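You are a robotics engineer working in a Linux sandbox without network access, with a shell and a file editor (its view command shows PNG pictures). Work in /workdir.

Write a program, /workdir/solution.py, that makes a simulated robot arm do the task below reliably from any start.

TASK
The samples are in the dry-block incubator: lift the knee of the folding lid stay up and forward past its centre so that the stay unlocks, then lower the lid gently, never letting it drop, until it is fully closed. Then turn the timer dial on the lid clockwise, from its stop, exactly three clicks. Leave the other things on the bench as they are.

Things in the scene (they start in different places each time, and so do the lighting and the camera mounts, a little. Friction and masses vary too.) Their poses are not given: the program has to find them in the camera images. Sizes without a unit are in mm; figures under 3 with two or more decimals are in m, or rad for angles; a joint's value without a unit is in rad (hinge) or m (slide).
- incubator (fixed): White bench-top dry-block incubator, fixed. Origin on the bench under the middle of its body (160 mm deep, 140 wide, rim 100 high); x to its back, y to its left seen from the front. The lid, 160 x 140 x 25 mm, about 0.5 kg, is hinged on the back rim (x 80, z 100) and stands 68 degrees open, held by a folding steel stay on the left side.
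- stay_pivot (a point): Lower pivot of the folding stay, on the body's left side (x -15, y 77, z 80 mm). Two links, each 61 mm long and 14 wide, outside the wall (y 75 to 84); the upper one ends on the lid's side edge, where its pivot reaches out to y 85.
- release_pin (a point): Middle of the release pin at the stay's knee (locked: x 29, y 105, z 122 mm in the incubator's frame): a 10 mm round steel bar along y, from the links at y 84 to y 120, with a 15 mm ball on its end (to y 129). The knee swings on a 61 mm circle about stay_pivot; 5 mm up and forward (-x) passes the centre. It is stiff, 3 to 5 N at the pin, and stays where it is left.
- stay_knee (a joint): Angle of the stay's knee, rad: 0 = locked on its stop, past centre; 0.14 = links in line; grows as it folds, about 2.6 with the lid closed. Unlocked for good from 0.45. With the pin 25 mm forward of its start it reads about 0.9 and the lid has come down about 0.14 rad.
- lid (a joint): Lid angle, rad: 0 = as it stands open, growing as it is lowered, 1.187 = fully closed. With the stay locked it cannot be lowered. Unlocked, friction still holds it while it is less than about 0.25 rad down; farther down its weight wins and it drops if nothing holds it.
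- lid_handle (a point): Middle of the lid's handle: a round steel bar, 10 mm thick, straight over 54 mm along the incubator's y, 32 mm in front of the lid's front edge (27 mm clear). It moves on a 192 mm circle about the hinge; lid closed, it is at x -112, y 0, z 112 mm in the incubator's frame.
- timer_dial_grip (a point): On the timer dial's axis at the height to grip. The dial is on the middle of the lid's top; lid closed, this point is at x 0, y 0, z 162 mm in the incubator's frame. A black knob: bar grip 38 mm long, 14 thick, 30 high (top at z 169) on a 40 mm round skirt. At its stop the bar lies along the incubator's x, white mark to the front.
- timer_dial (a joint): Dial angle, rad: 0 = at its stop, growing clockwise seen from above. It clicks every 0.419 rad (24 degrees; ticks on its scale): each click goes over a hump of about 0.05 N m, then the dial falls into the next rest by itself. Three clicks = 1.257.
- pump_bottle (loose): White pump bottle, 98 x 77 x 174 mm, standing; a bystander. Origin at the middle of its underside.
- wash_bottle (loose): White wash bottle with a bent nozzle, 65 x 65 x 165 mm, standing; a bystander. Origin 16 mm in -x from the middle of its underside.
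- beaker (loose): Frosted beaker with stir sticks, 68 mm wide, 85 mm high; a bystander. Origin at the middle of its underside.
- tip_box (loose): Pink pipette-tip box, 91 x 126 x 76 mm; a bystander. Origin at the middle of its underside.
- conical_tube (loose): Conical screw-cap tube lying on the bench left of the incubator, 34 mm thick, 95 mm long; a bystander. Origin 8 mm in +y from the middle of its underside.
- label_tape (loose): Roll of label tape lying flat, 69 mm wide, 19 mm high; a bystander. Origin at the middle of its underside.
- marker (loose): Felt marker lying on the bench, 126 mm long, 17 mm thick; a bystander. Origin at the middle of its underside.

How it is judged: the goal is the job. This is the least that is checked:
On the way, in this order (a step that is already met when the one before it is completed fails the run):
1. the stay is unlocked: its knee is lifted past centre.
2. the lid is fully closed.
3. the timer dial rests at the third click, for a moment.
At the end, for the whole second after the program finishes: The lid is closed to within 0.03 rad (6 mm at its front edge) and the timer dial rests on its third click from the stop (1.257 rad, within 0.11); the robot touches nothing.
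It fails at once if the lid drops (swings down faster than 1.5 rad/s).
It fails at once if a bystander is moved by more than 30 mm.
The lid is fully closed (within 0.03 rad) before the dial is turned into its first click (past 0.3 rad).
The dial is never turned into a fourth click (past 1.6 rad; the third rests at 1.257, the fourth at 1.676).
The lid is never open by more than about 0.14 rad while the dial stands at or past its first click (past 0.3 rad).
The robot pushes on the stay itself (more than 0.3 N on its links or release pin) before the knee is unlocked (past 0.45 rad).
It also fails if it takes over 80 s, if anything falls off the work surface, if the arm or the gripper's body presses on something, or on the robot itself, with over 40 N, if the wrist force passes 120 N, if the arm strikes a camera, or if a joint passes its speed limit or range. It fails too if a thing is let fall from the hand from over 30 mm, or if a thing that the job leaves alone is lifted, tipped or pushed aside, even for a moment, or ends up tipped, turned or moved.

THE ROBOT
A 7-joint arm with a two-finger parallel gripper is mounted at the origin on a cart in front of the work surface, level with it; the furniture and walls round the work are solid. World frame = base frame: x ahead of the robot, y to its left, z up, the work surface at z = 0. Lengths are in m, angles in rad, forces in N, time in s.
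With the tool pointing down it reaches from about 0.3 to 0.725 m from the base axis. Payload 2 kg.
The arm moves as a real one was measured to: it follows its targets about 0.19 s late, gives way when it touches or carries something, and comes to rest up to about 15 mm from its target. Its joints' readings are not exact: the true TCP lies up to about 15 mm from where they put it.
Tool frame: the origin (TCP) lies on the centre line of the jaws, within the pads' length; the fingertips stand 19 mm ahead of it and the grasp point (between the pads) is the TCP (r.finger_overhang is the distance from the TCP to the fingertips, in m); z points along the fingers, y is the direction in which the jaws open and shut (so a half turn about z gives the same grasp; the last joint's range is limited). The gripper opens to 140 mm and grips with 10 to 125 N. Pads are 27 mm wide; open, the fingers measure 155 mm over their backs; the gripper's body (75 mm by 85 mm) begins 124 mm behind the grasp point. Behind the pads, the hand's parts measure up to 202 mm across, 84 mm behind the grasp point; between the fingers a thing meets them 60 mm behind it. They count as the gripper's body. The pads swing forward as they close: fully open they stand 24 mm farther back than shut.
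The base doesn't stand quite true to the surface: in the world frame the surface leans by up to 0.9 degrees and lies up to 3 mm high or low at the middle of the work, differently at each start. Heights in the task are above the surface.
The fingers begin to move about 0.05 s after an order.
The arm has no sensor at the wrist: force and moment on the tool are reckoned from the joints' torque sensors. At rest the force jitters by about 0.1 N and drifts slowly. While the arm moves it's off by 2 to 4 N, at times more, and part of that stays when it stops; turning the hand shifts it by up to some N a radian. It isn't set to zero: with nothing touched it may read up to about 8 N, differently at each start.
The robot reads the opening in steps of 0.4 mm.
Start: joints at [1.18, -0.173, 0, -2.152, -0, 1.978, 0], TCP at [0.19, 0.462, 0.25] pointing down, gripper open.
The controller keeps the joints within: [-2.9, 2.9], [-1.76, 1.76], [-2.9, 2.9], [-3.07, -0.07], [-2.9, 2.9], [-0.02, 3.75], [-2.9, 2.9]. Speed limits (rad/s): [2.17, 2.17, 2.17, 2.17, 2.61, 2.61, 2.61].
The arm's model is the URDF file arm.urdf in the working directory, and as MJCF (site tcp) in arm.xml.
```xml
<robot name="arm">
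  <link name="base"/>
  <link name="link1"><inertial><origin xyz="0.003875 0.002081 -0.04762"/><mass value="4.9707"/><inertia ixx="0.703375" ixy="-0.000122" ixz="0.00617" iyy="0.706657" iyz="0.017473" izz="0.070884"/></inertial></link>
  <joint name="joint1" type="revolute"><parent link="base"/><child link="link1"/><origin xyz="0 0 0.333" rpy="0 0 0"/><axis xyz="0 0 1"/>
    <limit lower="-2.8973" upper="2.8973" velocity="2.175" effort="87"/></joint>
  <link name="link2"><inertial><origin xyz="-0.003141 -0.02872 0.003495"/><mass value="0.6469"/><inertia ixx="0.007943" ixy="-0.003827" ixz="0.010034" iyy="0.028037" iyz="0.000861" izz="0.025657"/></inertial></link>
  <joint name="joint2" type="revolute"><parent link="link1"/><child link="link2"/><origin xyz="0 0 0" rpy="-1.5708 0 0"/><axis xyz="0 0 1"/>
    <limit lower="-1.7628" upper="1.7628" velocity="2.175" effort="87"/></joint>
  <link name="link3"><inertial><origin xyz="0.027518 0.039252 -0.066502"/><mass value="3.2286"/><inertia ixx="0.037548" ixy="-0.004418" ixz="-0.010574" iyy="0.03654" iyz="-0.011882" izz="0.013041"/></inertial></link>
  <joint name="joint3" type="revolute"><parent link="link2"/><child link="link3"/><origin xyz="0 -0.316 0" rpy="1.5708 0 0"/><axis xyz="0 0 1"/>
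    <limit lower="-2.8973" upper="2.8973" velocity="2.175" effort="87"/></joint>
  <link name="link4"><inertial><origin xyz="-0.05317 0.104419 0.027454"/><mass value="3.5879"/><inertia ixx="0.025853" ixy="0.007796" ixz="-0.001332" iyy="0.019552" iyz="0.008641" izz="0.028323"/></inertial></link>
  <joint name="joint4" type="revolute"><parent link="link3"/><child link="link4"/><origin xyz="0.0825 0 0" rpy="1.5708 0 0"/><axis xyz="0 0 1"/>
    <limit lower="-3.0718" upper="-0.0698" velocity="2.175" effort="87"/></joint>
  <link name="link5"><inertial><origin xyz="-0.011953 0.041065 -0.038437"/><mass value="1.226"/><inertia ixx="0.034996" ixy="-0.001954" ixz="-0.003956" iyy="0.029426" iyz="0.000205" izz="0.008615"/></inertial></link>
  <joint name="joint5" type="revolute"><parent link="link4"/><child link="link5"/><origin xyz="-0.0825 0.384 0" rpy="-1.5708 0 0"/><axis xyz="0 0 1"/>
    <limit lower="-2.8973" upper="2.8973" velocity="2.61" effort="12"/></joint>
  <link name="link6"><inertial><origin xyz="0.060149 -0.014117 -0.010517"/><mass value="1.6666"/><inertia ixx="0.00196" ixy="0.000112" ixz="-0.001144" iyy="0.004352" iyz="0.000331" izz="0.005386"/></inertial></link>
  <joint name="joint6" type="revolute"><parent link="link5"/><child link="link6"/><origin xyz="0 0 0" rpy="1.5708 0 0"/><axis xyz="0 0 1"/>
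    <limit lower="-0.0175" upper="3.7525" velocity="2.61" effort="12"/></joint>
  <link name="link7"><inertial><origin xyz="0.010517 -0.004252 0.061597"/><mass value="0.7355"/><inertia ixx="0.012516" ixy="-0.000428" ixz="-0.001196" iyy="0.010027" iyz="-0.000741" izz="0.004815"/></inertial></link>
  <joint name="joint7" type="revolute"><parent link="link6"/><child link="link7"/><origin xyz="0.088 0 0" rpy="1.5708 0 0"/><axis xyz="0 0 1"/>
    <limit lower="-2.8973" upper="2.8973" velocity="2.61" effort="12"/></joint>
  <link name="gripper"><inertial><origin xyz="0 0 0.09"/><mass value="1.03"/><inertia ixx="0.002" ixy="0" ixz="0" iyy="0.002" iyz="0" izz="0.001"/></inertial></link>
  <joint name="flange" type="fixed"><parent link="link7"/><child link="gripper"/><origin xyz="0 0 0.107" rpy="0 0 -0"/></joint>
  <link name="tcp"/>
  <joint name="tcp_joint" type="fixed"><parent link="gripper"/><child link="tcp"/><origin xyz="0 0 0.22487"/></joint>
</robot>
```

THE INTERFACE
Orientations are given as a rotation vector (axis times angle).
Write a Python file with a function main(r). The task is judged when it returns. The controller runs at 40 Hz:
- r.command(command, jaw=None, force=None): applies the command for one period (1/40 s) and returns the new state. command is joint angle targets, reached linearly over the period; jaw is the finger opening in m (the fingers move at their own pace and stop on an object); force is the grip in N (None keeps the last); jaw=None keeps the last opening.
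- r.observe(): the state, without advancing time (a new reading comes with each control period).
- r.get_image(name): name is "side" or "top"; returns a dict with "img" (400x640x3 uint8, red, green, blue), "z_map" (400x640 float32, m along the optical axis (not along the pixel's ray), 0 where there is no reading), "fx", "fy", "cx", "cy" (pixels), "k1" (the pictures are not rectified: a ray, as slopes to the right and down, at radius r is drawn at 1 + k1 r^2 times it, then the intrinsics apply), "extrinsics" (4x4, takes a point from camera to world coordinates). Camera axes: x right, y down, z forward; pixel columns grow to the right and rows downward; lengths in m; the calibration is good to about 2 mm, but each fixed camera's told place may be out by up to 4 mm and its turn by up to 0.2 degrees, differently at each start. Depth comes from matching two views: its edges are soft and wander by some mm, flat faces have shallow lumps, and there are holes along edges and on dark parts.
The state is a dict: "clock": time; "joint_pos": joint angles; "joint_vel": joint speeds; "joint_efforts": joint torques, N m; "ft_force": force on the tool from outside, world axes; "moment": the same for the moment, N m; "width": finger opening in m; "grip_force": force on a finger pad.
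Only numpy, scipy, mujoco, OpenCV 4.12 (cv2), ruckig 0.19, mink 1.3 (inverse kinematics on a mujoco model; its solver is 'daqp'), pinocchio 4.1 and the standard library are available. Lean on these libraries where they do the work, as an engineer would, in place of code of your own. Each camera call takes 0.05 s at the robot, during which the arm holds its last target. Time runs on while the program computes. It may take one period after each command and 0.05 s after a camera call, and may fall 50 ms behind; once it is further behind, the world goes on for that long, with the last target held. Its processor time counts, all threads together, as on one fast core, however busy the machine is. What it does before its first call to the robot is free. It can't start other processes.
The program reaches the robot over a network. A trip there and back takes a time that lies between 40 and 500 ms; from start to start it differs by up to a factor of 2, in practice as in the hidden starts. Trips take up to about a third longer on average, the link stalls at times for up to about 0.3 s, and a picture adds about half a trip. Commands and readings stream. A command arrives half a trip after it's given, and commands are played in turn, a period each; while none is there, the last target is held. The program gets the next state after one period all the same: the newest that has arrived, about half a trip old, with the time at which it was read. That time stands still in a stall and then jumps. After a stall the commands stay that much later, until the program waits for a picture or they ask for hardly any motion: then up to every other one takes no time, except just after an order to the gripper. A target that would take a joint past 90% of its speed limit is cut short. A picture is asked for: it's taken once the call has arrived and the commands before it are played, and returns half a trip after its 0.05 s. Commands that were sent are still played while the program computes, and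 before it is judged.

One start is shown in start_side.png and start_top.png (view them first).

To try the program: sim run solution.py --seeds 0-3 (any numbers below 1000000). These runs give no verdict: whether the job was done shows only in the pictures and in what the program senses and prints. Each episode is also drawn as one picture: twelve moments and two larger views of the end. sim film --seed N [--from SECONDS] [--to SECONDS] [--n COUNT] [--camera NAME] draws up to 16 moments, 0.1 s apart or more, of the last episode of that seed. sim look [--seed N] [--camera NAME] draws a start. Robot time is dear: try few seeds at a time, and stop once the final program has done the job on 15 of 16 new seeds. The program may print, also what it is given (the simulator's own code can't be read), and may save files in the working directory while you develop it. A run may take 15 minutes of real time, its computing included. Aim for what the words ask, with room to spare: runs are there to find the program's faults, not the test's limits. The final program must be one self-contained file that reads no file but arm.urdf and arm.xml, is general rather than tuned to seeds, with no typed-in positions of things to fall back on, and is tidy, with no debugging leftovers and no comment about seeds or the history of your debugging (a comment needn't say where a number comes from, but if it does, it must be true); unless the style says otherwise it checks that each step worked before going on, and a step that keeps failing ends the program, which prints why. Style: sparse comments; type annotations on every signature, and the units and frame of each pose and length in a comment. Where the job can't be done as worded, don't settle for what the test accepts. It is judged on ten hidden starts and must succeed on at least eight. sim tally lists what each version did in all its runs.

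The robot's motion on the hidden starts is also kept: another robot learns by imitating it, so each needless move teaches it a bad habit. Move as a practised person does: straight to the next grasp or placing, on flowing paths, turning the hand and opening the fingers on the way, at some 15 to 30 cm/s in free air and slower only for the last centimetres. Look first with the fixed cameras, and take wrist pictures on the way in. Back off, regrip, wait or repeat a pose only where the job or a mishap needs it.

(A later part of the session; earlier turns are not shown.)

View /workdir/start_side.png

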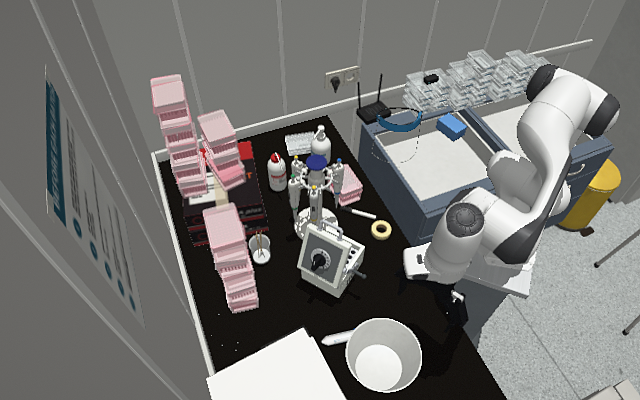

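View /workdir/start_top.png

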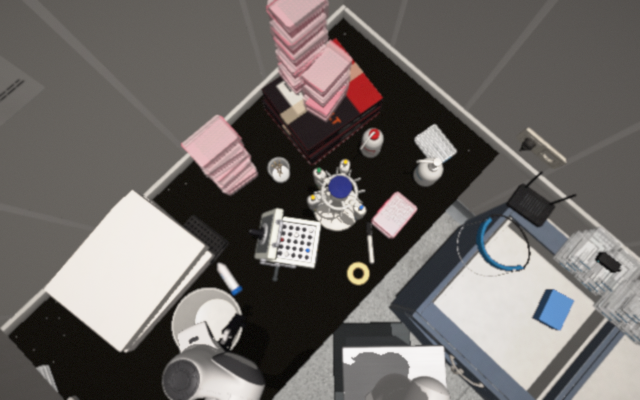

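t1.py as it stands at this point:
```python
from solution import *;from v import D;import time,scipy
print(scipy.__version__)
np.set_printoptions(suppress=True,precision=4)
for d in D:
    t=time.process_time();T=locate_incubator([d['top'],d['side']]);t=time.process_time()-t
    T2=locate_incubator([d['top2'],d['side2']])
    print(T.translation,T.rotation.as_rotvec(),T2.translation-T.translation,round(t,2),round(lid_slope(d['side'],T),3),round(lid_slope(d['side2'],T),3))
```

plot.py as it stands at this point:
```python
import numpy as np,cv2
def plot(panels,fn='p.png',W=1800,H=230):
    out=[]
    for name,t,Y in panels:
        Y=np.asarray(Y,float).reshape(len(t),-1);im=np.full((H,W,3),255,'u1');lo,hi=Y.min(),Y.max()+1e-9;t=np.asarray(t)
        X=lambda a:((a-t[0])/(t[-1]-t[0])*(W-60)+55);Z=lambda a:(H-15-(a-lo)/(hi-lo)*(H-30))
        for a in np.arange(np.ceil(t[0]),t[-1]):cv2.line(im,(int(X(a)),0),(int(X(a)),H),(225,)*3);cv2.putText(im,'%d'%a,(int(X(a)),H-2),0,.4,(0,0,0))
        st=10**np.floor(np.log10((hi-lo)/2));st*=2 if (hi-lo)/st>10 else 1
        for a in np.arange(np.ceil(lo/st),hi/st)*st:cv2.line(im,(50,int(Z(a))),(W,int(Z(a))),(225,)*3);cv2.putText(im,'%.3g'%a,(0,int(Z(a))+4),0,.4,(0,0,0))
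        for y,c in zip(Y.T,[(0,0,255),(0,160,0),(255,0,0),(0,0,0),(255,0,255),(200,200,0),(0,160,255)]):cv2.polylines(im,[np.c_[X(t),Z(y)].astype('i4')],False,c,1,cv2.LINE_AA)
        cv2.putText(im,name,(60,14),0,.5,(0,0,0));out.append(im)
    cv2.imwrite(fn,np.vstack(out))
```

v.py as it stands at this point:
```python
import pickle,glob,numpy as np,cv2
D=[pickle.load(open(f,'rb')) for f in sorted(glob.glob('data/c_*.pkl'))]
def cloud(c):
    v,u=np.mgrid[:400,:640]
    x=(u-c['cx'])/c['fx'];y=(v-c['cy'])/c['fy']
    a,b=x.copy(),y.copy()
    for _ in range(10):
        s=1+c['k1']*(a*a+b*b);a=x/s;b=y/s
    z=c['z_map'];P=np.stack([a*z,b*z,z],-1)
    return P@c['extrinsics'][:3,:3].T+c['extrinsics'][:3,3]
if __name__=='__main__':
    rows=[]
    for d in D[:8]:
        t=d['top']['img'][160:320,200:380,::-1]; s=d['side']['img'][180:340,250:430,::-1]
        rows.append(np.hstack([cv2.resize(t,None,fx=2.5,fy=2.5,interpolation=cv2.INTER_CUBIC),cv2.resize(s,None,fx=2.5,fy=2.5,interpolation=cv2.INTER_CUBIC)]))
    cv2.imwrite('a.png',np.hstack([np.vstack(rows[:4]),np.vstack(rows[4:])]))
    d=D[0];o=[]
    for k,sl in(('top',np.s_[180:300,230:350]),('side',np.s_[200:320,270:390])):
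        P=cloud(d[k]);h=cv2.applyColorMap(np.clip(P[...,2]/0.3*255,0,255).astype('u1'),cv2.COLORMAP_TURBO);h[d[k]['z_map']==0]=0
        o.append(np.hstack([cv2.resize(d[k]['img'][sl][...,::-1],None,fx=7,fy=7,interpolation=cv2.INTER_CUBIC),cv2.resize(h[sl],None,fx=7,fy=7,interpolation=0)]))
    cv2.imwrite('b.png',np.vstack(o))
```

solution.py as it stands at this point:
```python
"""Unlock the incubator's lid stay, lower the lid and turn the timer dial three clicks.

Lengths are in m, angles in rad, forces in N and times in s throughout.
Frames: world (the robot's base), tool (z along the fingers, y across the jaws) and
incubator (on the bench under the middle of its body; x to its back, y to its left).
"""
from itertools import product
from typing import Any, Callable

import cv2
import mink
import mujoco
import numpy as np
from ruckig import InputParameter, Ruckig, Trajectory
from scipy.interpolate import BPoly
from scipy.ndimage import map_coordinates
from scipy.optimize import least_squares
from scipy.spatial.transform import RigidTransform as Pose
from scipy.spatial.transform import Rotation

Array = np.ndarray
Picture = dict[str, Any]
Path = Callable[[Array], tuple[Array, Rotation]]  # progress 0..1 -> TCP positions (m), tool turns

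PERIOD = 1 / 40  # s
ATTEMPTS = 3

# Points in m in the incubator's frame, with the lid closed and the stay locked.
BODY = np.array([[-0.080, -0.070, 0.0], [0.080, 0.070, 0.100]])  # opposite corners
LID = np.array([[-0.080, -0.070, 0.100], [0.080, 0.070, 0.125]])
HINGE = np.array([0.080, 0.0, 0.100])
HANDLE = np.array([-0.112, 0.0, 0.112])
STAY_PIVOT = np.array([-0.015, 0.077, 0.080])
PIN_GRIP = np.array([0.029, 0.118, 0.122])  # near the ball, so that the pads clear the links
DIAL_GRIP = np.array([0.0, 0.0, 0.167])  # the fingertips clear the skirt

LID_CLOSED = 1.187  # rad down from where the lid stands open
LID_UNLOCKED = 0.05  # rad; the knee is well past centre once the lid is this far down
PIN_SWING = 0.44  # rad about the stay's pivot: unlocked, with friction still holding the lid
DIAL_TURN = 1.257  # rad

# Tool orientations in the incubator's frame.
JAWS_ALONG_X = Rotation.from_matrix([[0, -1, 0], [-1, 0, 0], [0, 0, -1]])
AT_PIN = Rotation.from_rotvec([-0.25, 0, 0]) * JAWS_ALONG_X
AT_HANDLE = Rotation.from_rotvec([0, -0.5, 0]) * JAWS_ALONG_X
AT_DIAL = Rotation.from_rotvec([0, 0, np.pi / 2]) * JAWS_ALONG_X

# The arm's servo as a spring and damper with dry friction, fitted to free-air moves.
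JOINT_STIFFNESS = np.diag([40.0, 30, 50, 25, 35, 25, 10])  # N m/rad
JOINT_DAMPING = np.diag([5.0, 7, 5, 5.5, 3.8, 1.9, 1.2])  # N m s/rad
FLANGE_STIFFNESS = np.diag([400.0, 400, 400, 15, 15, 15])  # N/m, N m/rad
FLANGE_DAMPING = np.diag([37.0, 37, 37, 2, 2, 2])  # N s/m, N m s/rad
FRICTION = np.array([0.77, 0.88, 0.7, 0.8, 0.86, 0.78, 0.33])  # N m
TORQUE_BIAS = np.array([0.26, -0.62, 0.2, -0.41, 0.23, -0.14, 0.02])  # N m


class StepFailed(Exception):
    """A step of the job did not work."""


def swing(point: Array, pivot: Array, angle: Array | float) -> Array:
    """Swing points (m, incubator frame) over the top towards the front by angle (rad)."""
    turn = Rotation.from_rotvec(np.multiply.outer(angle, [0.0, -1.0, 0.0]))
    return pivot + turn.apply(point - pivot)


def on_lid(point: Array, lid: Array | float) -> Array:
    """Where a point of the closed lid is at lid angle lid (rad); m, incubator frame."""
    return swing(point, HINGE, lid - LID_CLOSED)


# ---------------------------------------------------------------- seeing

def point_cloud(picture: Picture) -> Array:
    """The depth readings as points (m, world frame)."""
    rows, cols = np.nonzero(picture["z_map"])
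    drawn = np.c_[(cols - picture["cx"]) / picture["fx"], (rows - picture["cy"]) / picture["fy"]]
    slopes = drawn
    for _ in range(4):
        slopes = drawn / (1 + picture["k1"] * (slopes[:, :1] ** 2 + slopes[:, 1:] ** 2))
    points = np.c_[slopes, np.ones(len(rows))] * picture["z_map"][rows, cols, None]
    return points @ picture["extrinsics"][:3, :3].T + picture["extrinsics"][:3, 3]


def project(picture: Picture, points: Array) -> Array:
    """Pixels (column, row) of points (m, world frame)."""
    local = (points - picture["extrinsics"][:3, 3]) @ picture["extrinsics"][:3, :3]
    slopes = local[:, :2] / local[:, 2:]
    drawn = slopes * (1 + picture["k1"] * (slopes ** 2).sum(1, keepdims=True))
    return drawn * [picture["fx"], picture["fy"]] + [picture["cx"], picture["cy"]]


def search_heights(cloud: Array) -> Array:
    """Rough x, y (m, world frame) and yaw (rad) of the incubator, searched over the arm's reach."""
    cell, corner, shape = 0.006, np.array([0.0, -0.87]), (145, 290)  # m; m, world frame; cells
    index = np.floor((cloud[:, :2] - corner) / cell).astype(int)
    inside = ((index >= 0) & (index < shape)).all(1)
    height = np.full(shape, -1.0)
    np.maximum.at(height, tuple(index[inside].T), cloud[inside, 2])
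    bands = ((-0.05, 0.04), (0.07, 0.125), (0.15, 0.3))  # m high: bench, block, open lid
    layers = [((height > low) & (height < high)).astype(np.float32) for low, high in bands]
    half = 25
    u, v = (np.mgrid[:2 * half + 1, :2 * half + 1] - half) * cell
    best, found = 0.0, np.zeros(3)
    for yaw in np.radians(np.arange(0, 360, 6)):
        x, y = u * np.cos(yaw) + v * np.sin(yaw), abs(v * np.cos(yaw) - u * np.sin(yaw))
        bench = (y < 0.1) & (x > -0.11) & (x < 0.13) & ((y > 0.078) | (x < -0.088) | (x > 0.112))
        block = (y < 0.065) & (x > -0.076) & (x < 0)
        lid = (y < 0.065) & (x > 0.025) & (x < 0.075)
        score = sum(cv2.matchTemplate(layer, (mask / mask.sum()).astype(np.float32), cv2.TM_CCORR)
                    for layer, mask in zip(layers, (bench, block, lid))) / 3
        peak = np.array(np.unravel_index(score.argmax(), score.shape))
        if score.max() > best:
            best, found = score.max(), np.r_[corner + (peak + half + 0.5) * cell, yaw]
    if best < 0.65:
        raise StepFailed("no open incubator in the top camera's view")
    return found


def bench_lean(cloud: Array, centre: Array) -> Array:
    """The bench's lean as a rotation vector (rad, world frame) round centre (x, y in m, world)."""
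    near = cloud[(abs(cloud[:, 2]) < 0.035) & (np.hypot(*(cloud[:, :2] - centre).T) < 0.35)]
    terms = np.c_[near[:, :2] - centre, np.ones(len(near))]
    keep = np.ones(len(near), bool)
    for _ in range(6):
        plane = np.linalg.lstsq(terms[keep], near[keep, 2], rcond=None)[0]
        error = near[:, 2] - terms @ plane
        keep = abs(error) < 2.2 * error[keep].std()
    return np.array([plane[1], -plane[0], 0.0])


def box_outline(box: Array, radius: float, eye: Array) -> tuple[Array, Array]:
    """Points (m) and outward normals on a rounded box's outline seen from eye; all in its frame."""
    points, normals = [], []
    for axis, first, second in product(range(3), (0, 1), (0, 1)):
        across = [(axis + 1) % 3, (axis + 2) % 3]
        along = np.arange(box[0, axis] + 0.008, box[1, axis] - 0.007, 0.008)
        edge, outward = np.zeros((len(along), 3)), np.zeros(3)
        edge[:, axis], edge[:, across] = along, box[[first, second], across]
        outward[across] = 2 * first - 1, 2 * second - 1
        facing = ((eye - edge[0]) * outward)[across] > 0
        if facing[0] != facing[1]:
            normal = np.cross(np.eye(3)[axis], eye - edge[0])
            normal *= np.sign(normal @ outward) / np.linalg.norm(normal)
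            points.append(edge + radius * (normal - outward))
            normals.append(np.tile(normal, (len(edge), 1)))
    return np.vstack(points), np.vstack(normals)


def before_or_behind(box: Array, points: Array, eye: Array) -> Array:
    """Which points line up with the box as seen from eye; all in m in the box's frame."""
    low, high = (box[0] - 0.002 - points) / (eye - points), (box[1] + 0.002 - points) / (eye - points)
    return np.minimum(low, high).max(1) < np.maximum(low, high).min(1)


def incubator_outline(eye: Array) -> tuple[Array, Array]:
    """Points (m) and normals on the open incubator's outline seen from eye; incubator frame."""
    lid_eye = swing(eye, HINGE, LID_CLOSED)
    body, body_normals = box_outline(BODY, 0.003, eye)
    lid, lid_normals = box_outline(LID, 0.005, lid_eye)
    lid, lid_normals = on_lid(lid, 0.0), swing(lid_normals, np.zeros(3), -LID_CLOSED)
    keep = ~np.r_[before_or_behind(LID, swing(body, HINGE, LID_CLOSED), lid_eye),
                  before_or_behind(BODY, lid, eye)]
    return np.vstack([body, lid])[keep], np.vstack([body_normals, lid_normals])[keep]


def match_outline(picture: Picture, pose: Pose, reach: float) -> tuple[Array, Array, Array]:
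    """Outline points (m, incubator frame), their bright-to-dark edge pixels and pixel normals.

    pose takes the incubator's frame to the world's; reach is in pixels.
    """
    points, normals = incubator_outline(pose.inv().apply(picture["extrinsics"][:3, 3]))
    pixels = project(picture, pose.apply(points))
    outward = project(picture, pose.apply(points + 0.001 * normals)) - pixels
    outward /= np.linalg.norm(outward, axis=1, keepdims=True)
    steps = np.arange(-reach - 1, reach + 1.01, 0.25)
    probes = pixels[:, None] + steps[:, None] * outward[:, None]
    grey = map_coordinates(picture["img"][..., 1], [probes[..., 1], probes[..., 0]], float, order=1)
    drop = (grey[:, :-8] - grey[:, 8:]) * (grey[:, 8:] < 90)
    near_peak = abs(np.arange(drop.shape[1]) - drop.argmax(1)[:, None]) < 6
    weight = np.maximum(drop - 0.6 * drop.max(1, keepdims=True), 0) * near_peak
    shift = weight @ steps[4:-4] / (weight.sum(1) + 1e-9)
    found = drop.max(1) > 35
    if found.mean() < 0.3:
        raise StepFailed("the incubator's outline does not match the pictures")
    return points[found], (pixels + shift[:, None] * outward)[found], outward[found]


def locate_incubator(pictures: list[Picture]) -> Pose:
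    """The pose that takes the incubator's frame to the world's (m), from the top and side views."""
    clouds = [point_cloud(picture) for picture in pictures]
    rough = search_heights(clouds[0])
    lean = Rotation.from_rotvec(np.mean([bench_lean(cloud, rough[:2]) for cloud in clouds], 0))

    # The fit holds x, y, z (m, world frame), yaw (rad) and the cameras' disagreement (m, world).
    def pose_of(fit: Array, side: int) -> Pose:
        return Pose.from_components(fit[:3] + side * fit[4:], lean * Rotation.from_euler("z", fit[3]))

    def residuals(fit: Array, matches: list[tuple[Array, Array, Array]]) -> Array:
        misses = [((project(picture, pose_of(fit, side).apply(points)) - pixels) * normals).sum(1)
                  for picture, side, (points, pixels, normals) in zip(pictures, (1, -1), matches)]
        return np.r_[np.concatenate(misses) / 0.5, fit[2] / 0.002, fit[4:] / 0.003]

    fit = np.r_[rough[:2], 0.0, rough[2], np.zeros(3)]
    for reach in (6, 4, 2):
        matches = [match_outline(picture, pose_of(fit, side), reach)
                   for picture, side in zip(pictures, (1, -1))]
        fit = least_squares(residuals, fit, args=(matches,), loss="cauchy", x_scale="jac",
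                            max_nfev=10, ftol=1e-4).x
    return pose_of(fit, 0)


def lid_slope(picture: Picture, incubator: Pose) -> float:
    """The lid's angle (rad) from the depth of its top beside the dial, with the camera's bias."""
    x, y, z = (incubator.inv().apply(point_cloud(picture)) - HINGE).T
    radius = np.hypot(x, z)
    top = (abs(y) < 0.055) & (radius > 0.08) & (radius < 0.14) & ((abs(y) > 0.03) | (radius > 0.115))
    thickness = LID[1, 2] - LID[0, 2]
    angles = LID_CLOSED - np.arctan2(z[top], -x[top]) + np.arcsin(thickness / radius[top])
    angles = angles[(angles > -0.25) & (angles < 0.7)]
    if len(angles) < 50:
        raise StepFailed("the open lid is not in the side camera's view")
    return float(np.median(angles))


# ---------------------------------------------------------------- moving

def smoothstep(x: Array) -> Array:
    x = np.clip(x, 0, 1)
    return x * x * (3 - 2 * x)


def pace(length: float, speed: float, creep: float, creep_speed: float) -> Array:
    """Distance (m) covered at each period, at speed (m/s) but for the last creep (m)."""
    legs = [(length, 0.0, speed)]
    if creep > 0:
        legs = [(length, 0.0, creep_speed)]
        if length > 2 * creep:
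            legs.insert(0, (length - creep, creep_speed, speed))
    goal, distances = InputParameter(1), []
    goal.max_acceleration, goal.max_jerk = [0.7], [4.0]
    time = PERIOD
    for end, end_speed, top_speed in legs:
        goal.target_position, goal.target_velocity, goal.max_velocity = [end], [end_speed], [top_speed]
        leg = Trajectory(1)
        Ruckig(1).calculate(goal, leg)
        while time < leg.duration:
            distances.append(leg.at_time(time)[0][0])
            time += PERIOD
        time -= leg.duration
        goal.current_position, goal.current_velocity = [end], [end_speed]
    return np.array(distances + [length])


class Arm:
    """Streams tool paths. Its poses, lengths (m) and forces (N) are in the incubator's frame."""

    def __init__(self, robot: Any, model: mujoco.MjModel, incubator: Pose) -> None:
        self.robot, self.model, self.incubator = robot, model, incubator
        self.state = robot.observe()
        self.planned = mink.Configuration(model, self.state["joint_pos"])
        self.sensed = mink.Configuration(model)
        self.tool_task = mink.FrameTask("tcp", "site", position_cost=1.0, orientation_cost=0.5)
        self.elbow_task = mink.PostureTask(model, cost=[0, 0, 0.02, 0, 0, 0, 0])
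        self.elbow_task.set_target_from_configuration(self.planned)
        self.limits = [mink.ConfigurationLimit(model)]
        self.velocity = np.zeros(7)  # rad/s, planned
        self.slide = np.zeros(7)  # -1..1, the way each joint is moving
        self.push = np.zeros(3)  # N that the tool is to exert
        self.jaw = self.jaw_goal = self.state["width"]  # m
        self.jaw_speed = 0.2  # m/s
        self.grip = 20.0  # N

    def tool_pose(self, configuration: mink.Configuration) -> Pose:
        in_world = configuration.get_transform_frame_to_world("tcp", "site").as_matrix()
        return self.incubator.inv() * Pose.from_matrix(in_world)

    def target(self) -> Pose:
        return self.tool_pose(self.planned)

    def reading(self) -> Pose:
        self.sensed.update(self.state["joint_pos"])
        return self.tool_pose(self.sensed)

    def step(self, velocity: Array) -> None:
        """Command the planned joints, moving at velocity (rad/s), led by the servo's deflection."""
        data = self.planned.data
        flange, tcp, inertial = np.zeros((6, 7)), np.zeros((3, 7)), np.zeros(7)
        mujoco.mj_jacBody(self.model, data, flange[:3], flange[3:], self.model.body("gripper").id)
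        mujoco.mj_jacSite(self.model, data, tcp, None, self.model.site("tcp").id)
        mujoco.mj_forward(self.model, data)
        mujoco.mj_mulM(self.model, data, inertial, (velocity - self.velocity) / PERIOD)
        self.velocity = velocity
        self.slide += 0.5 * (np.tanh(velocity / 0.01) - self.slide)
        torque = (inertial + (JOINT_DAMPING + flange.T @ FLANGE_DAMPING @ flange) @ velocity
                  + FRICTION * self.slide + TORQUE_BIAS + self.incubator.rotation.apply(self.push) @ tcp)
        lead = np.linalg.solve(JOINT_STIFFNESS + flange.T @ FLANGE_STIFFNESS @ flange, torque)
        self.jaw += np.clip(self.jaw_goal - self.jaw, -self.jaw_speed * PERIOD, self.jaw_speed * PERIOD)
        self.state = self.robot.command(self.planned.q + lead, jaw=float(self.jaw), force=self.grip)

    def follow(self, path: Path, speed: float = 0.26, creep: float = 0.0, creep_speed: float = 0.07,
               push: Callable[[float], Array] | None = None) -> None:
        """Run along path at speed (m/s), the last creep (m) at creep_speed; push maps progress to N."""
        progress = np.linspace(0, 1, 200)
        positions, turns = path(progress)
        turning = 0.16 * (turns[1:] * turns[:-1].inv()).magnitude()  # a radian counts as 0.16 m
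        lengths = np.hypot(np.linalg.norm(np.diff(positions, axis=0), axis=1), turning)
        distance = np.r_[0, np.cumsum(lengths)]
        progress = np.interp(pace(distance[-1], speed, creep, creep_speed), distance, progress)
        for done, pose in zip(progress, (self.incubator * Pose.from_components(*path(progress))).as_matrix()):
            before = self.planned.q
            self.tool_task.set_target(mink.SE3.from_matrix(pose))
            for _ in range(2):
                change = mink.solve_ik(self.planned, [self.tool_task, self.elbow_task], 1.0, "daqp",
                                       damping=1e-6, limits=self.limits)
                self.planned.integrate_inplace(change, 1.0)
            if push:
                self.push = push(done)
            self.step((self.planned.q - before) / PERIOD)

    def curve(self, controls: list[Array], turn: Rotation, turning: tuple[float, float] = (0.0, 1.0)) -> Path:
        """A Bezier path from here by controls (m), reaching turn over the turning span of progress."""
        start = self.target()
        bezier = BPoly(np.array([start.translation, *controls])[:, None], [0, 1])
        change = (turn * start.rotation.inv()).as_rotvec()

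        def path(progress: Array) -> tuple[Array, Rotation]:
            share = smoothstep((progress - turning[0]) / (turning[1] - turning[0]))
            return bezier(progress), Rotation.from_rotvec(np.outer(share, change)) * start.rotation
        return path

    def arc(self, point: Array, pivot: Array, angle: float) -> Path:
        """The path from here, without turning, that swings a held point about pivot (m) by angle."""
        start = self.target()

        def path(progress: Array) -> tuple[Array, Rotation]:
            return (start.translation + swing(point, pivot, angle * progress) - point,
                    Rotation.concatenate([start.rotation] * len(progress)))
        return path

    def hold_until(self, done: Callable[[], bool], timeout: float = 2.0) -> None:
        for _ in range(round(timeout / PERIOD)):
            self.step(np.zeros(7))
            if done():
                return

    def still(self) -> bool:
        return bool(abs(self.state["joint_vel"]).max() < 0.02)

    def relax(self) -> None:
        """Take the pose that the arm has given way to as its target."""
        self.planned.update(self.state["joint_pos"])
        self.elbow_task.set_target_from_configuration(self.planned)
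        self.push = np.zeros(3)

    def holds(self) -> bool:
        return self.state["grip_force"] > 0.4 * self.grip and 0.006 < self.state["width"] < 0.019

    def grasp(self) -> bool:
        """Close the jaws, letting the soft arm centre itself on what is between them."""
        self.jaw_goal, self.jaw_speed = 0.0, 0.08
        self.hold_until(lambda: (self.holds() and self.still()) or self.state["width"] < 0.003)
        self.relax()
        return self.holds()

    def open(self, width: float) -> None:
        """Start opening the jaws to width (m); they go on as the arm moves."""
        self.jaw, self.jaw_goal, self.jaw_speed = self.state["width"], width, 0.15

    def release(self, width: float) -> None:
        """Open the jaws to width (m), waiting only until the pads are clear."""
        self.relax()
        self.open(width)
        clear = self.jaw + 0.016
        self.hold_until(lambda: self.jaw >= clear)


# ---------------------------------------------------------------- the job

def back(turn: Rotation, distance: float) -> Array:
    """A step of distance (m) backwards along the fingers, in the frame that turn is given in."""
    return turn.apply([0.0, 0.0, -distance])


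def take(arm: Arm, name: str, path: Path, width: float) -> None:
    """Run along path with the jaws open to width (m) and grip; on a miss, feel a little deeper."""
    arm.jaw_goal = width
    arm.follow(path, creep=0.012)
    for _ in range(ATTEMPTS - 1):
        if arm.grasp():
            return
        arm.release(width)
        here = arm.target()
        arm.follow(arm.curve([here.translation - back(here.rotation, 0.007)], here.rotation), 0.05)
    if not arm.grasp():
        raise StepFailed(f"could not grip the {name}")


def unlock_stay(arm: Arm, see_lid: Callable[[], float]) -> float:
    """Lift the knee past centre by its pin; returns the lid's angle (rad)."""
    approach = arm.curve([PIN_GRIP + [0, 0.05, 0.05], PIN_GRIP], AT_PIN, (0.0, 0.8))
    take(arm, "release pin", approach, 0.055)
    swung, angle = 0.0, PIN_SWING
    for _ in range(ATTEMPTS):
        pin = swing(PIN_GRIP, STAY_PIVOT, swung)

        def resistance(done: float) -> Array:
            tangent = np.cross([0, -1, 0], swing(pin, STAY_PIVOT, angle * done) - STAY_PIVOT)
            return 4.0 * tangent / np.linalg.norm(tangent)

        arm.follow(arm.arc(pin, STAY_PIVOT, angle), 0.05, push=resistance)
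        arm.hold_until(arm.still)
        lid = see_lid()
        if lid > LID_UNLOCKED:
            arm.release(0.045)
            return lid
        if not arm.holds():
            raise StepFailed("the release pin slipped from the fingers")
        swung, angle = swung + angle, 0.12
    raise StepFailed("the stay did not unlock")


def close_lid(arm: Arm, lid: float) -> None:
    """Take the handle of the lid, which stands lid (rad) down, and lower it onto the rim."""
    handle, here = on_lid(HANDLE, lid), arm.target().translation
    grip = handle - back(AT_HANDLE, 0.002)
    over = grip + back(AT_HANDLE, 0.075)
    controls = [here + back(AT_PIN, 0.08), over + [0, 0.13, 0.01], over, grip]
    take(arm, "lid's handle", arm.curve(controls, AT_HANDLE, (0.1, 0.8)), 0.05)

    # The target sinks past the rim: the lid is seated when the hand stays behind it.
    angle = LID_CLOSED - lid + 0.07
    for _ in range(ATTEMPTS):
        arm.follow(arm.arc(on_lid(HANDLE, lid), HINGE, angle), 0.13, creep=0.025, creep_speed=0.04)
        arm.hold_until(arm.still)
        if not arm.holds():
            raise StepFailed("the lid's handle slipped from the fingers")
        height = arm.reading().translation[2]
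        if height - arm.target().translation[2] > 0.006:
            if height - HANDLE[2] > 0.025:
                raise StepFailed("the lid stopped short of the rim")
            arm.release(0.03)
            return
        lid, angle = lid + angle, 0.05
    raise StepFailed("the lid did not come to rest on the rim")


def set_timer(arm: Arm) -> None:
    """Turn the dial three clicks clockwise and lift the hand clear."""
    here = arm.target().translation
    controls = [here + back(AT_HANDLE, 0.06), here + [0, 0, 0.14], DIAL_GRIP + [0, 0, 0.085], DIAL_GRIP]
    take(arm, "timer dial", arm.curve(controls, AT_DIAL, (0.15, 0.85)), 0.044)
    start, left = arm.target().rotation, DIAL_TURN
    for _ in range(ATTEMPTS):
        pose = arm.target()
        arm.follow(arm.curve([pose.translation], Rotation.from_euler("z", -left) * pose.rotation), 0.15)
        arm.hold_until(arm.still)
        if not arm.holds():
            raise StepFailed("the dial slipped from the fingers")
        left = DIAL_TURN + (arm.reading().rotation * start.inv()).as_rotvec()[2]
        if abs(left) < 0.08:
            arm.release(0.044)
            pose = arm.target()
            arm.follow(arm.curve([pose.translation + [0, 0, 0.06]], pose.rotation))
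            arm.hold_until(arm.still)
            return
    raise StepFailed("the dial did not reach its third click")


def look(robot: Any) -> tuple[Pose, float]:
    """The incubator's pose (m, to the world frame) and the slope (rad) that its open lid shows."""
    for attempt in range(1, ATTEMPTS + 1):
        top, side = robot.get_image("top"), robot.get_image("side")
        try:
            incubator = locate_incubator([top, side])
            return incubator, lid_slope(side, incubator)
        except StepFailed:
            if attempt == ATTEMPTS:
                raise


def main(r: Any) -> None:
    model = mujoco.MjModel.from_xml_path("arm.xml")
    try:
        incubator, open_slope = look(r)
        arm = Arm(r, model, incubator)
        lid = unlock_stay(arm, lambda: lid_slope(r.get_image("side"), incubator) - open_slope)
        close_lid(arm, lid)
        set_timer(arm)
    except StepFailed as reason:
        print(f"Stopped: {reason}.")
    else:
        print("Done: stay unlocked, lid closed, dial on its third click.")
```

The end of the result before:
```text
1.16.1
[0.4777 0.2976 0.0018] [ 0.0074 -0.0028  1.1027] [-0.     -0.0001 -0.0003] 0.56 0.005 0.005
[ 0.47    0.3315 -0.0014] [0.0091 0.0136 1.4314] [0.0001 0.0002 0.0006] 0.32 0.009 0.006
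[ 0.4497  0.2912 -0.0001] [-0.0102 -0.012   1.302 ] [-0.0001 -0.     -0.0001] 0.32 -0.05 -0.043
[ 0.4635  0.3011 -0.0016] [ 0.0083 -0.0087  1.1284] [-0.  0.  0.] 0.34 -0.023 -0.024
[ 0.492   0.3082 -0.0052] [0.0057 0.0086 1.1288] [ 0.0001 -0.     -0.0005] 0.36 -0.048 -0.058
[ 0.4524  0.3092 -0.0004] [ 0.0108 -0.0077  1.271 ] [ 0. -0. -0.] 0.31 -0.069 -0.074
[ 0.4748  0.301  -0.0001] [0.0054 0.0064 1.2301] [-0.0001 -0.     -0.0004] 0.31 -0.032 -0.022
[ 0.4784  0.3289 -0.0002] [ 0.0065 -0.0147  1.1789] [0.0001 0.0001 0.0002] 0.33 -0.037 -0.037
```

```bash
cd /workdir; sed -i 's/box_outline(BODY, 0.003, eye)/box_outline(BODY, 0.0, eye)/' solution.py; OMP_NUM_THREADS=1 python t1.py
cat > wrap.py <<'E'

import pickle as _pk, time as _tm, traceback as _tb
_main=main;_L=[];_E=[];_I=[];_A=[]
_step=Arm.step
def _s(self,v):
    if not _A:_A.append(self)
    _step(self,v);_L.append((self.planned.q,self.state,self.jaw))
Arm.step=_s
def _w(name):
    f=getattr(Arm,name)
    def g(self,*a,**k):
        t0=self.target();n=len(_L);o=f(self,*a,**k);s=self.state
        _E.append((name,n,len(_L)))
        if name!='follow':print(name,'t=%.1f'%s['clock'],o,'tgt',np.round(t0.translation*1000,1),'d',np.round((self.reading().translation-t0.translation)*1000,1),'rot',np.round((self.reading().rotation*t0.rotation.inv()).as_rotvec(),3),'w %.1f g %.1f'%(s['width']*1000,s['grip_force']))
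        return o
    setattr(Arm,name,g)
for _n in('grasp','release','follow'):_w(_n)
_cl=close_lid
def close_lid(arm,lid):
    print('lid %.3f'%lid);_cl(arm,lid)
class _R:
    def __init__(s,r):s.r=r;s.observe=r.observe
    def command(s,q,**k):
        st=s.r.command(q,**k);st['cmd']=q;return st
    def get_image(s,n):
        p=s.r.get_image(n);_I.append((len(_L),n,p));return p
def main(r):
    np.set_printoptions(suppress=True)
    R=_R(r)
    try:_main(R)
    except Exception:print(_tb.format_exc())
    R.get_image('side')
    _pk.dump((_A[0].incubator.as_matrix(),_L,_E,_I),open('data/r_%d.pkl'%int(_tm.time()*1000),'wb'))
E
cat > an5.py <<'E'
from solution import *;import pickle,glob,sys;from plot import plot
T,L,E,I=pickle.load(open(sorted(glob.glob('data/r_*'))[int(sys.argv[1])],'rb'));Ti=Pose.from_matrix(T).inv()
c=mink.Configuration(mujoco.MjModel.from_xml_path('arm.xml'))
def fk(Q):
    o=[]
    for q in Q:c.update(q);o.append(c.get_transform_frame_to_world('tcp','site').as_matrix())
    return Ti*Pose.from_matrix(np.array(o))
g=lambda k:np.array([l[1][k] for l in L]);qp=np.array([l[0] for l in L]);q=g('joint_pos');t=np.arange(len(q))/40
d=min(range(25),key=lambda d:np.median(abs(q[d:]-qp[:len(q)-d]).sum(1)));print('delay',d,E)
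qs=np.vstack([qp[:1]]*d+[qp[:len(q)-d]]);P,Pp=fk(q),fk(qs)
plot([('p',t,P.translation*1000),('err',t,np.clip((P.translation-Pp.translation)*1000,-15,15)),('qerr',t,np.clip((q-qs)*1000,-30,30)),('speed',t,np.linalg.norm(np.gradient(P.translation,axis=0),axis=1)*40),('qd',t,g('joint_vel')),('F',t,g('ft_force')@T[:3,:3]),('w',t,np.c_[np.minimum(g('width')*1000,60),g('grip_force')])])
E
cat solution.py wrap.py > dev.py; sim run dev.py --seeds 0; python an5.py -1
```

View /workdir/p.png

```text
1.16.1
[ 0.4785  0.2954 -0.0014] [ 0.0074 -0.0028  1.1017] [-0.     -0.     -0.0002] 0.51 -0.021 -0.02
[ 0.471   0.3291 -0.0075] [0.0091 0.0136 1.4286] [-0.      0.0003  0.0017] 0.34 -0.03 -0.031
[ 0.4507  0.2892 -0.0051] [-0.0103 -0.012   1.3054] [-0.0001 -0.0001 -0.0002] 0.35 -0.082 -0.073
[ 0.4647  0.2984 -0.0084] [ 0.0083 -0.0087  1.1285] [-0.      0.      0.0002] 0.33 -0.062 -0.064
[ 0.4932  0.3056 -0.0112] [0.0057 0.0086 1.1269] [ 0.     -0.     -0.0003] 0.32 -0.092 -0.097
[ 0.4531  0.307  -0.005 ] [ 0.0108 -0.0077  1.269 ] [ 0.     -0.     -0.0001] 0.31 -0.105 -0.109
[ 0.4756  0.2986 -0.0042] [0.0054 0.0064 1.2289] [ 0.     -0.0001 -0.0015] 0.32 -0.06 -0.052
[ 0.4794  0.327  -0.0048] [ 0.0065 -0.0147  1.1805] [0.0001 0.0001 0.0003] 0.34 -0.066 -0.065
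seed 0: ran (17.72 s, 0.47 s of it while the program computed)
  peaks (forces smoothed over 0.04 s; joint_speed as a share of its limit): {'wrist_N': 29.87, 'joint_speed': 0.63}
  printed:
    grasp t=3.6 True tgt [ 29. 118. 122.] d [ 4.5 -1.3  3.7] rot [-0.001 -0.012 -0.   ] w 13.5 g 10.4
    release t=5.0 None tgt [ 11.4 116.7 140.4] d [ 5.1  0.1 -1.5] rot [ 0.    -0.012  0.001] w 13.1 g 20.7
    lid 0.066
    grasp t=7.6 True tgt [  8.4  -0.  276.4] d [ 1.1 -0.6  1. ] rot [-0.001 -0.001  0.001] w 9.1 g 19.5
    release t=10.5 None tgt [-110.3   -0.6   97.8] d [ 1.1  0.1 17.3] rot [-0.002 -0.03   0.001] w 9.1 g 21.5
    grasp t=13.2 True tgt [  0.   0. 167.] d [-1.1 -6.3  0.8] rot [-0.008 -0.005 -0.003] w 13.1 g 19.7
    release t=15.2 None tgt [ -1.1  -6.3 167.8] d [3.8 4.7 0.1] rot [ 0.001 -0.011 -0.002] w 13.1 g 20.3
    Done: stay unlocked, lid closed, dial on its third click.
seed 0 drawn, picture: /workdir/pics/film_12_0.png
1 run
delay 7 [('follow', 0, 88), ('grasp', 88, 115), ('follow', 115, 146), ('release', 151, 156), ('follow', 156, 233), ('grasp', 233, 260), ('follow', 260, 364), ('release', 371, 376), ('follow', 376, 465), ('grasp', 465, 488), ('follow', 488, 558), ('release', 563, 568), ('follow', 568, 600)]
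```

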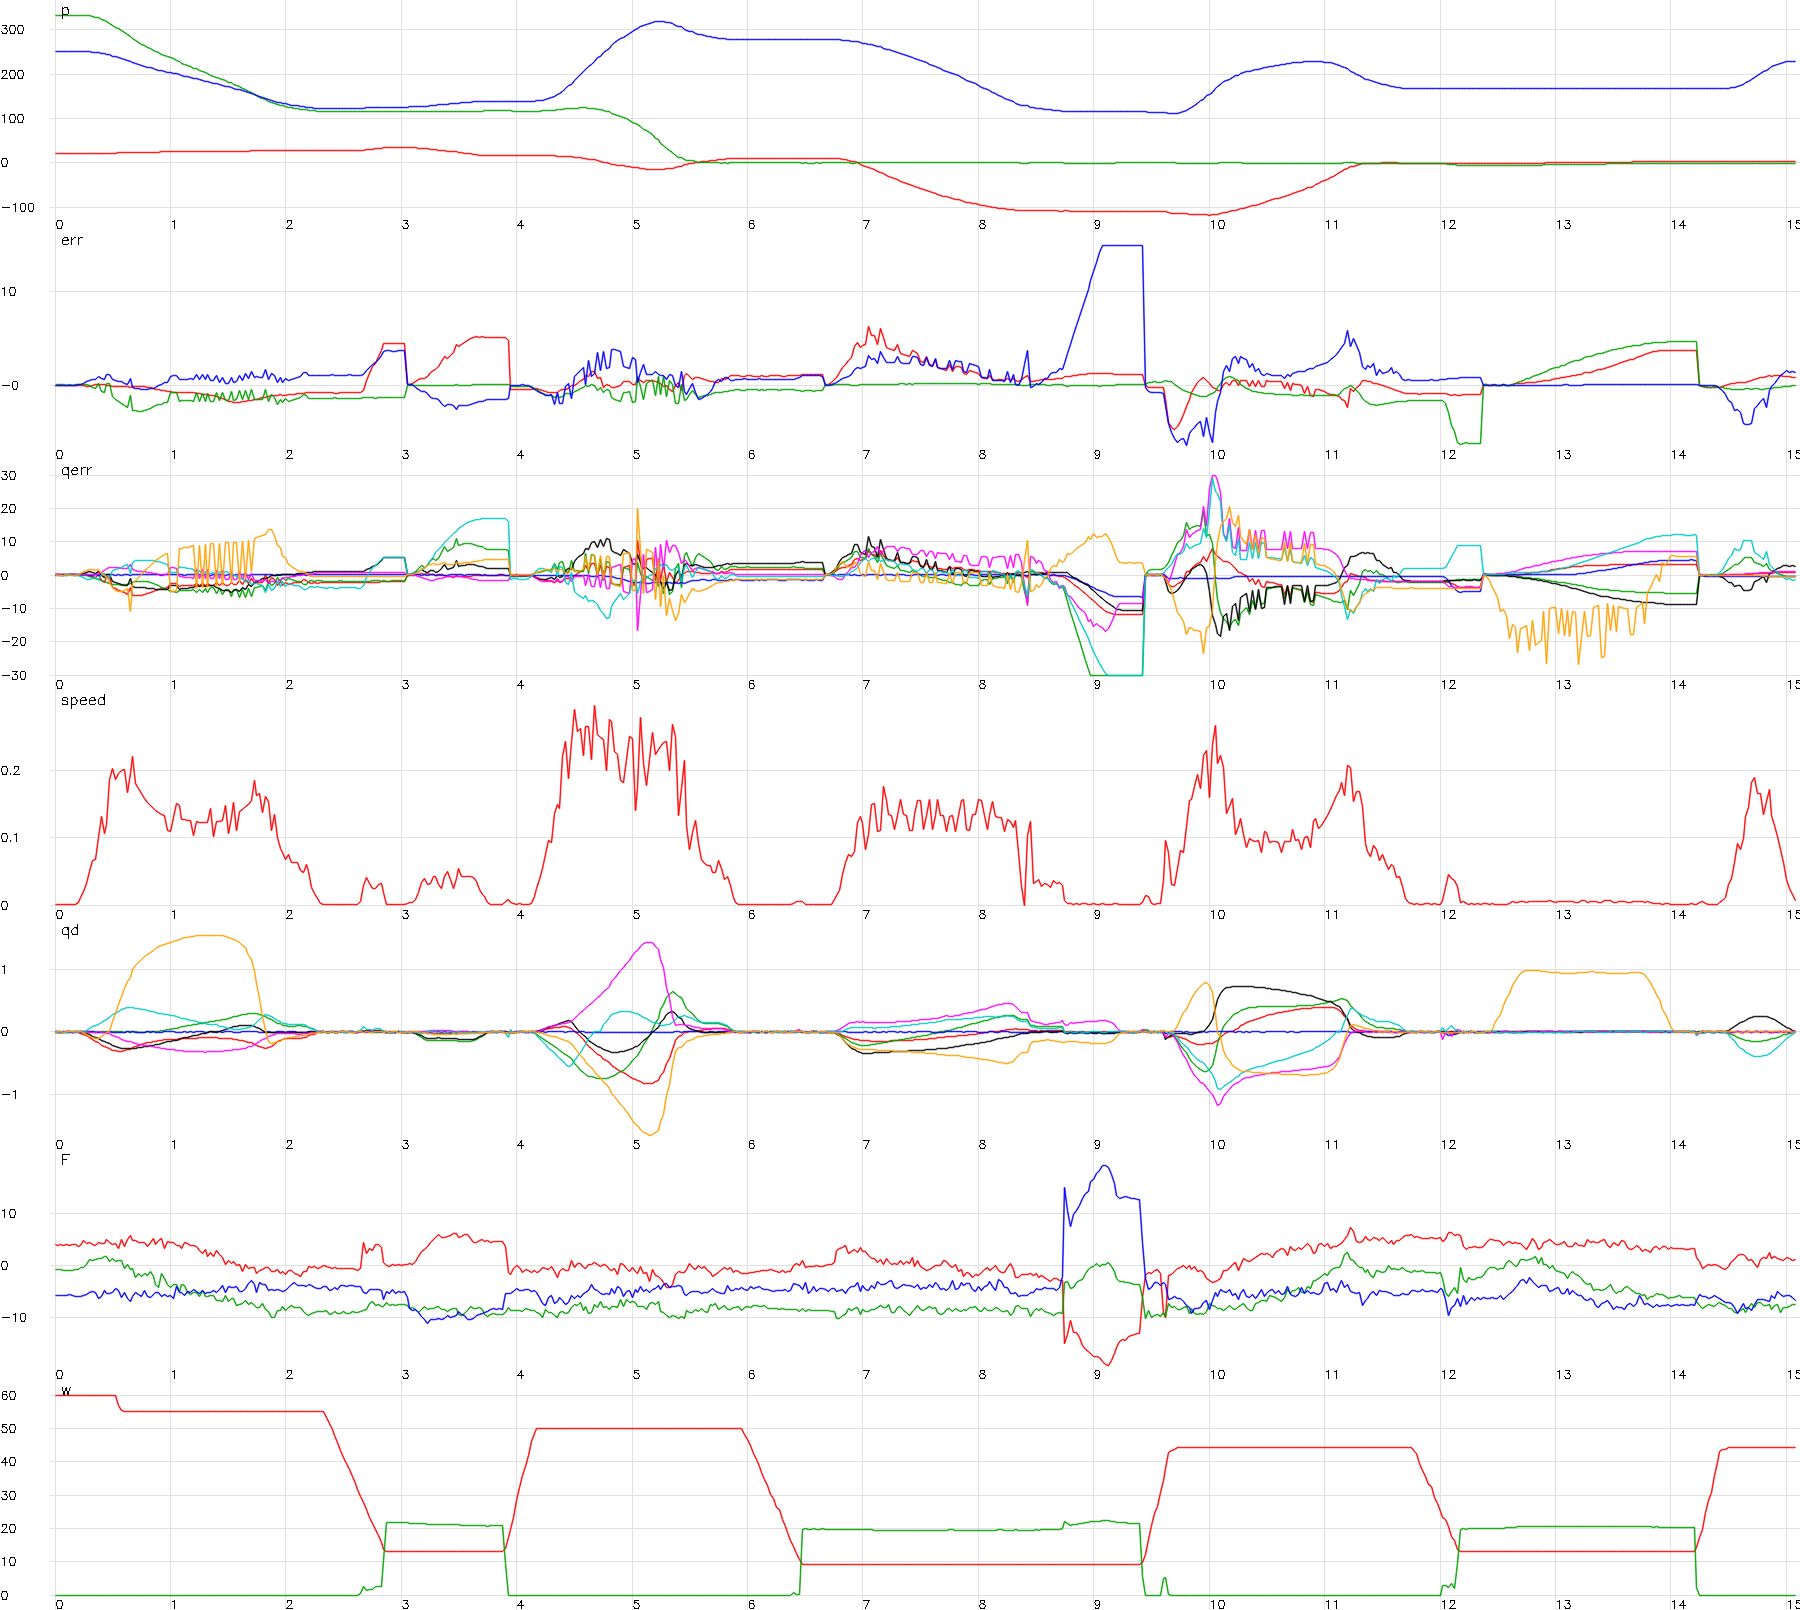

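```bash
cd /workdir; cat > t2.py <<'E'
import solution as S,numpy as np;from v import D
np.set_printoptions(suppress=True,precision=1)
bo=S.box_outline;ls=S.least_squares;last=[]
def L(*a,**k):
    r=ls(*a,**k);last[:]=[r];return r
S.least_squares=L
sh=S.search_heights;cache={}
S.search_heights=lambda c:cache.setdefault(len(c),None) if cache.get(len(c)) is not None else cache.setdefault(len(c),sh(c))
for rb,rl,z0 in[(3,5,0),(5,5,0),(3,5,4),(3,7,4),(1,5,6),(1,7,6),(3,3,4),(5,7,3),(3,5,7),(1,3,7)]:
    S.box_outline=lambda b,r,e:bo(np.array([[-.08,-.07,z0/1000],[.08,.07,.1]]),rb/1000,e) if b is S.BODY else bo(b,rl/1000,e)
    o=[]
    for d in D:
        T=S.locate_incubator([d['top'],d['side']]);r=last[0];o.append(np.r_[r.x*1000,np.mean(np.log1p(r.fun**2))*1000,S.lid_slope(d['side'],T)*1000,S.lid_slope(d['top'],T)*1000])
    print(rb,rl,z0,np.mean(o,0),np.std(o,0)[[2,4,5,6]])
E
OMP_NUM_THREADS=1 python t2.py
```

View /workdir/pics/film_12_0.png

```text
3 5 0 [ 469.8  308.6   -0.9 1221.7   -1.     2.9    6.   275.8  -30.6  -28.5] [1.9 1.3 1.8 3.1]
5 5 0 [ 469.3  309.9    1.5 1221.9   -0.4    1.5    3.4  287.   -13.2  -10.3] [1.9 1.3 1.8 3.1]
3 5 4 [ 469.3  310.1    1.  1223.    -0.5    1.3    4.1  238.3  -13.4  -10.2] [1.7 1.3 1.7 3.3]
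3 7 4 [ 469.3  310.5    3.2 1221.3   -0.4    0.9    4.6  232.1   -3.     1.3] [2.4 1.2 1.8 3.5]
1 5 6 [ 469.6  309.6   -0.5 1223.7   -0.7    1.9    5.5  240.8  -21.9  -19.4] [1.7 1.3 1.8 3.2]
1 7 6 [ 469.6  309.9    1.4 1221.9   -0.7    1.6    6.   241.7  -13.    -9.6] [1.9 1.3 1.8 3.4]
3 3 4 [ 469.2  309.8   -0.8 1224.6   -0.5    1.7    3.5  275.5  -22.4  -19.7] [1.7 1.3 1.8 3. ]
5 7 3 [ 468.8  311.5    6.1 1221.6   -0.    -0.4    2.8  250.5   13.7   19. ] [2.8 1.3 2.  3.2]
3 5 7 [ 468.9  311.2    2.7 1223.8   -0.1    0.1    2.7  245.4   -0.1    3.9] [2.1 1.3 1.8 3.1]
1 3 7 [ 469.4  309.6   -1.9 1225.3   -0.6    1.9    4.6  266.6  -27.5  -25.7] [2.1 1.3 1.8 3. ]
```

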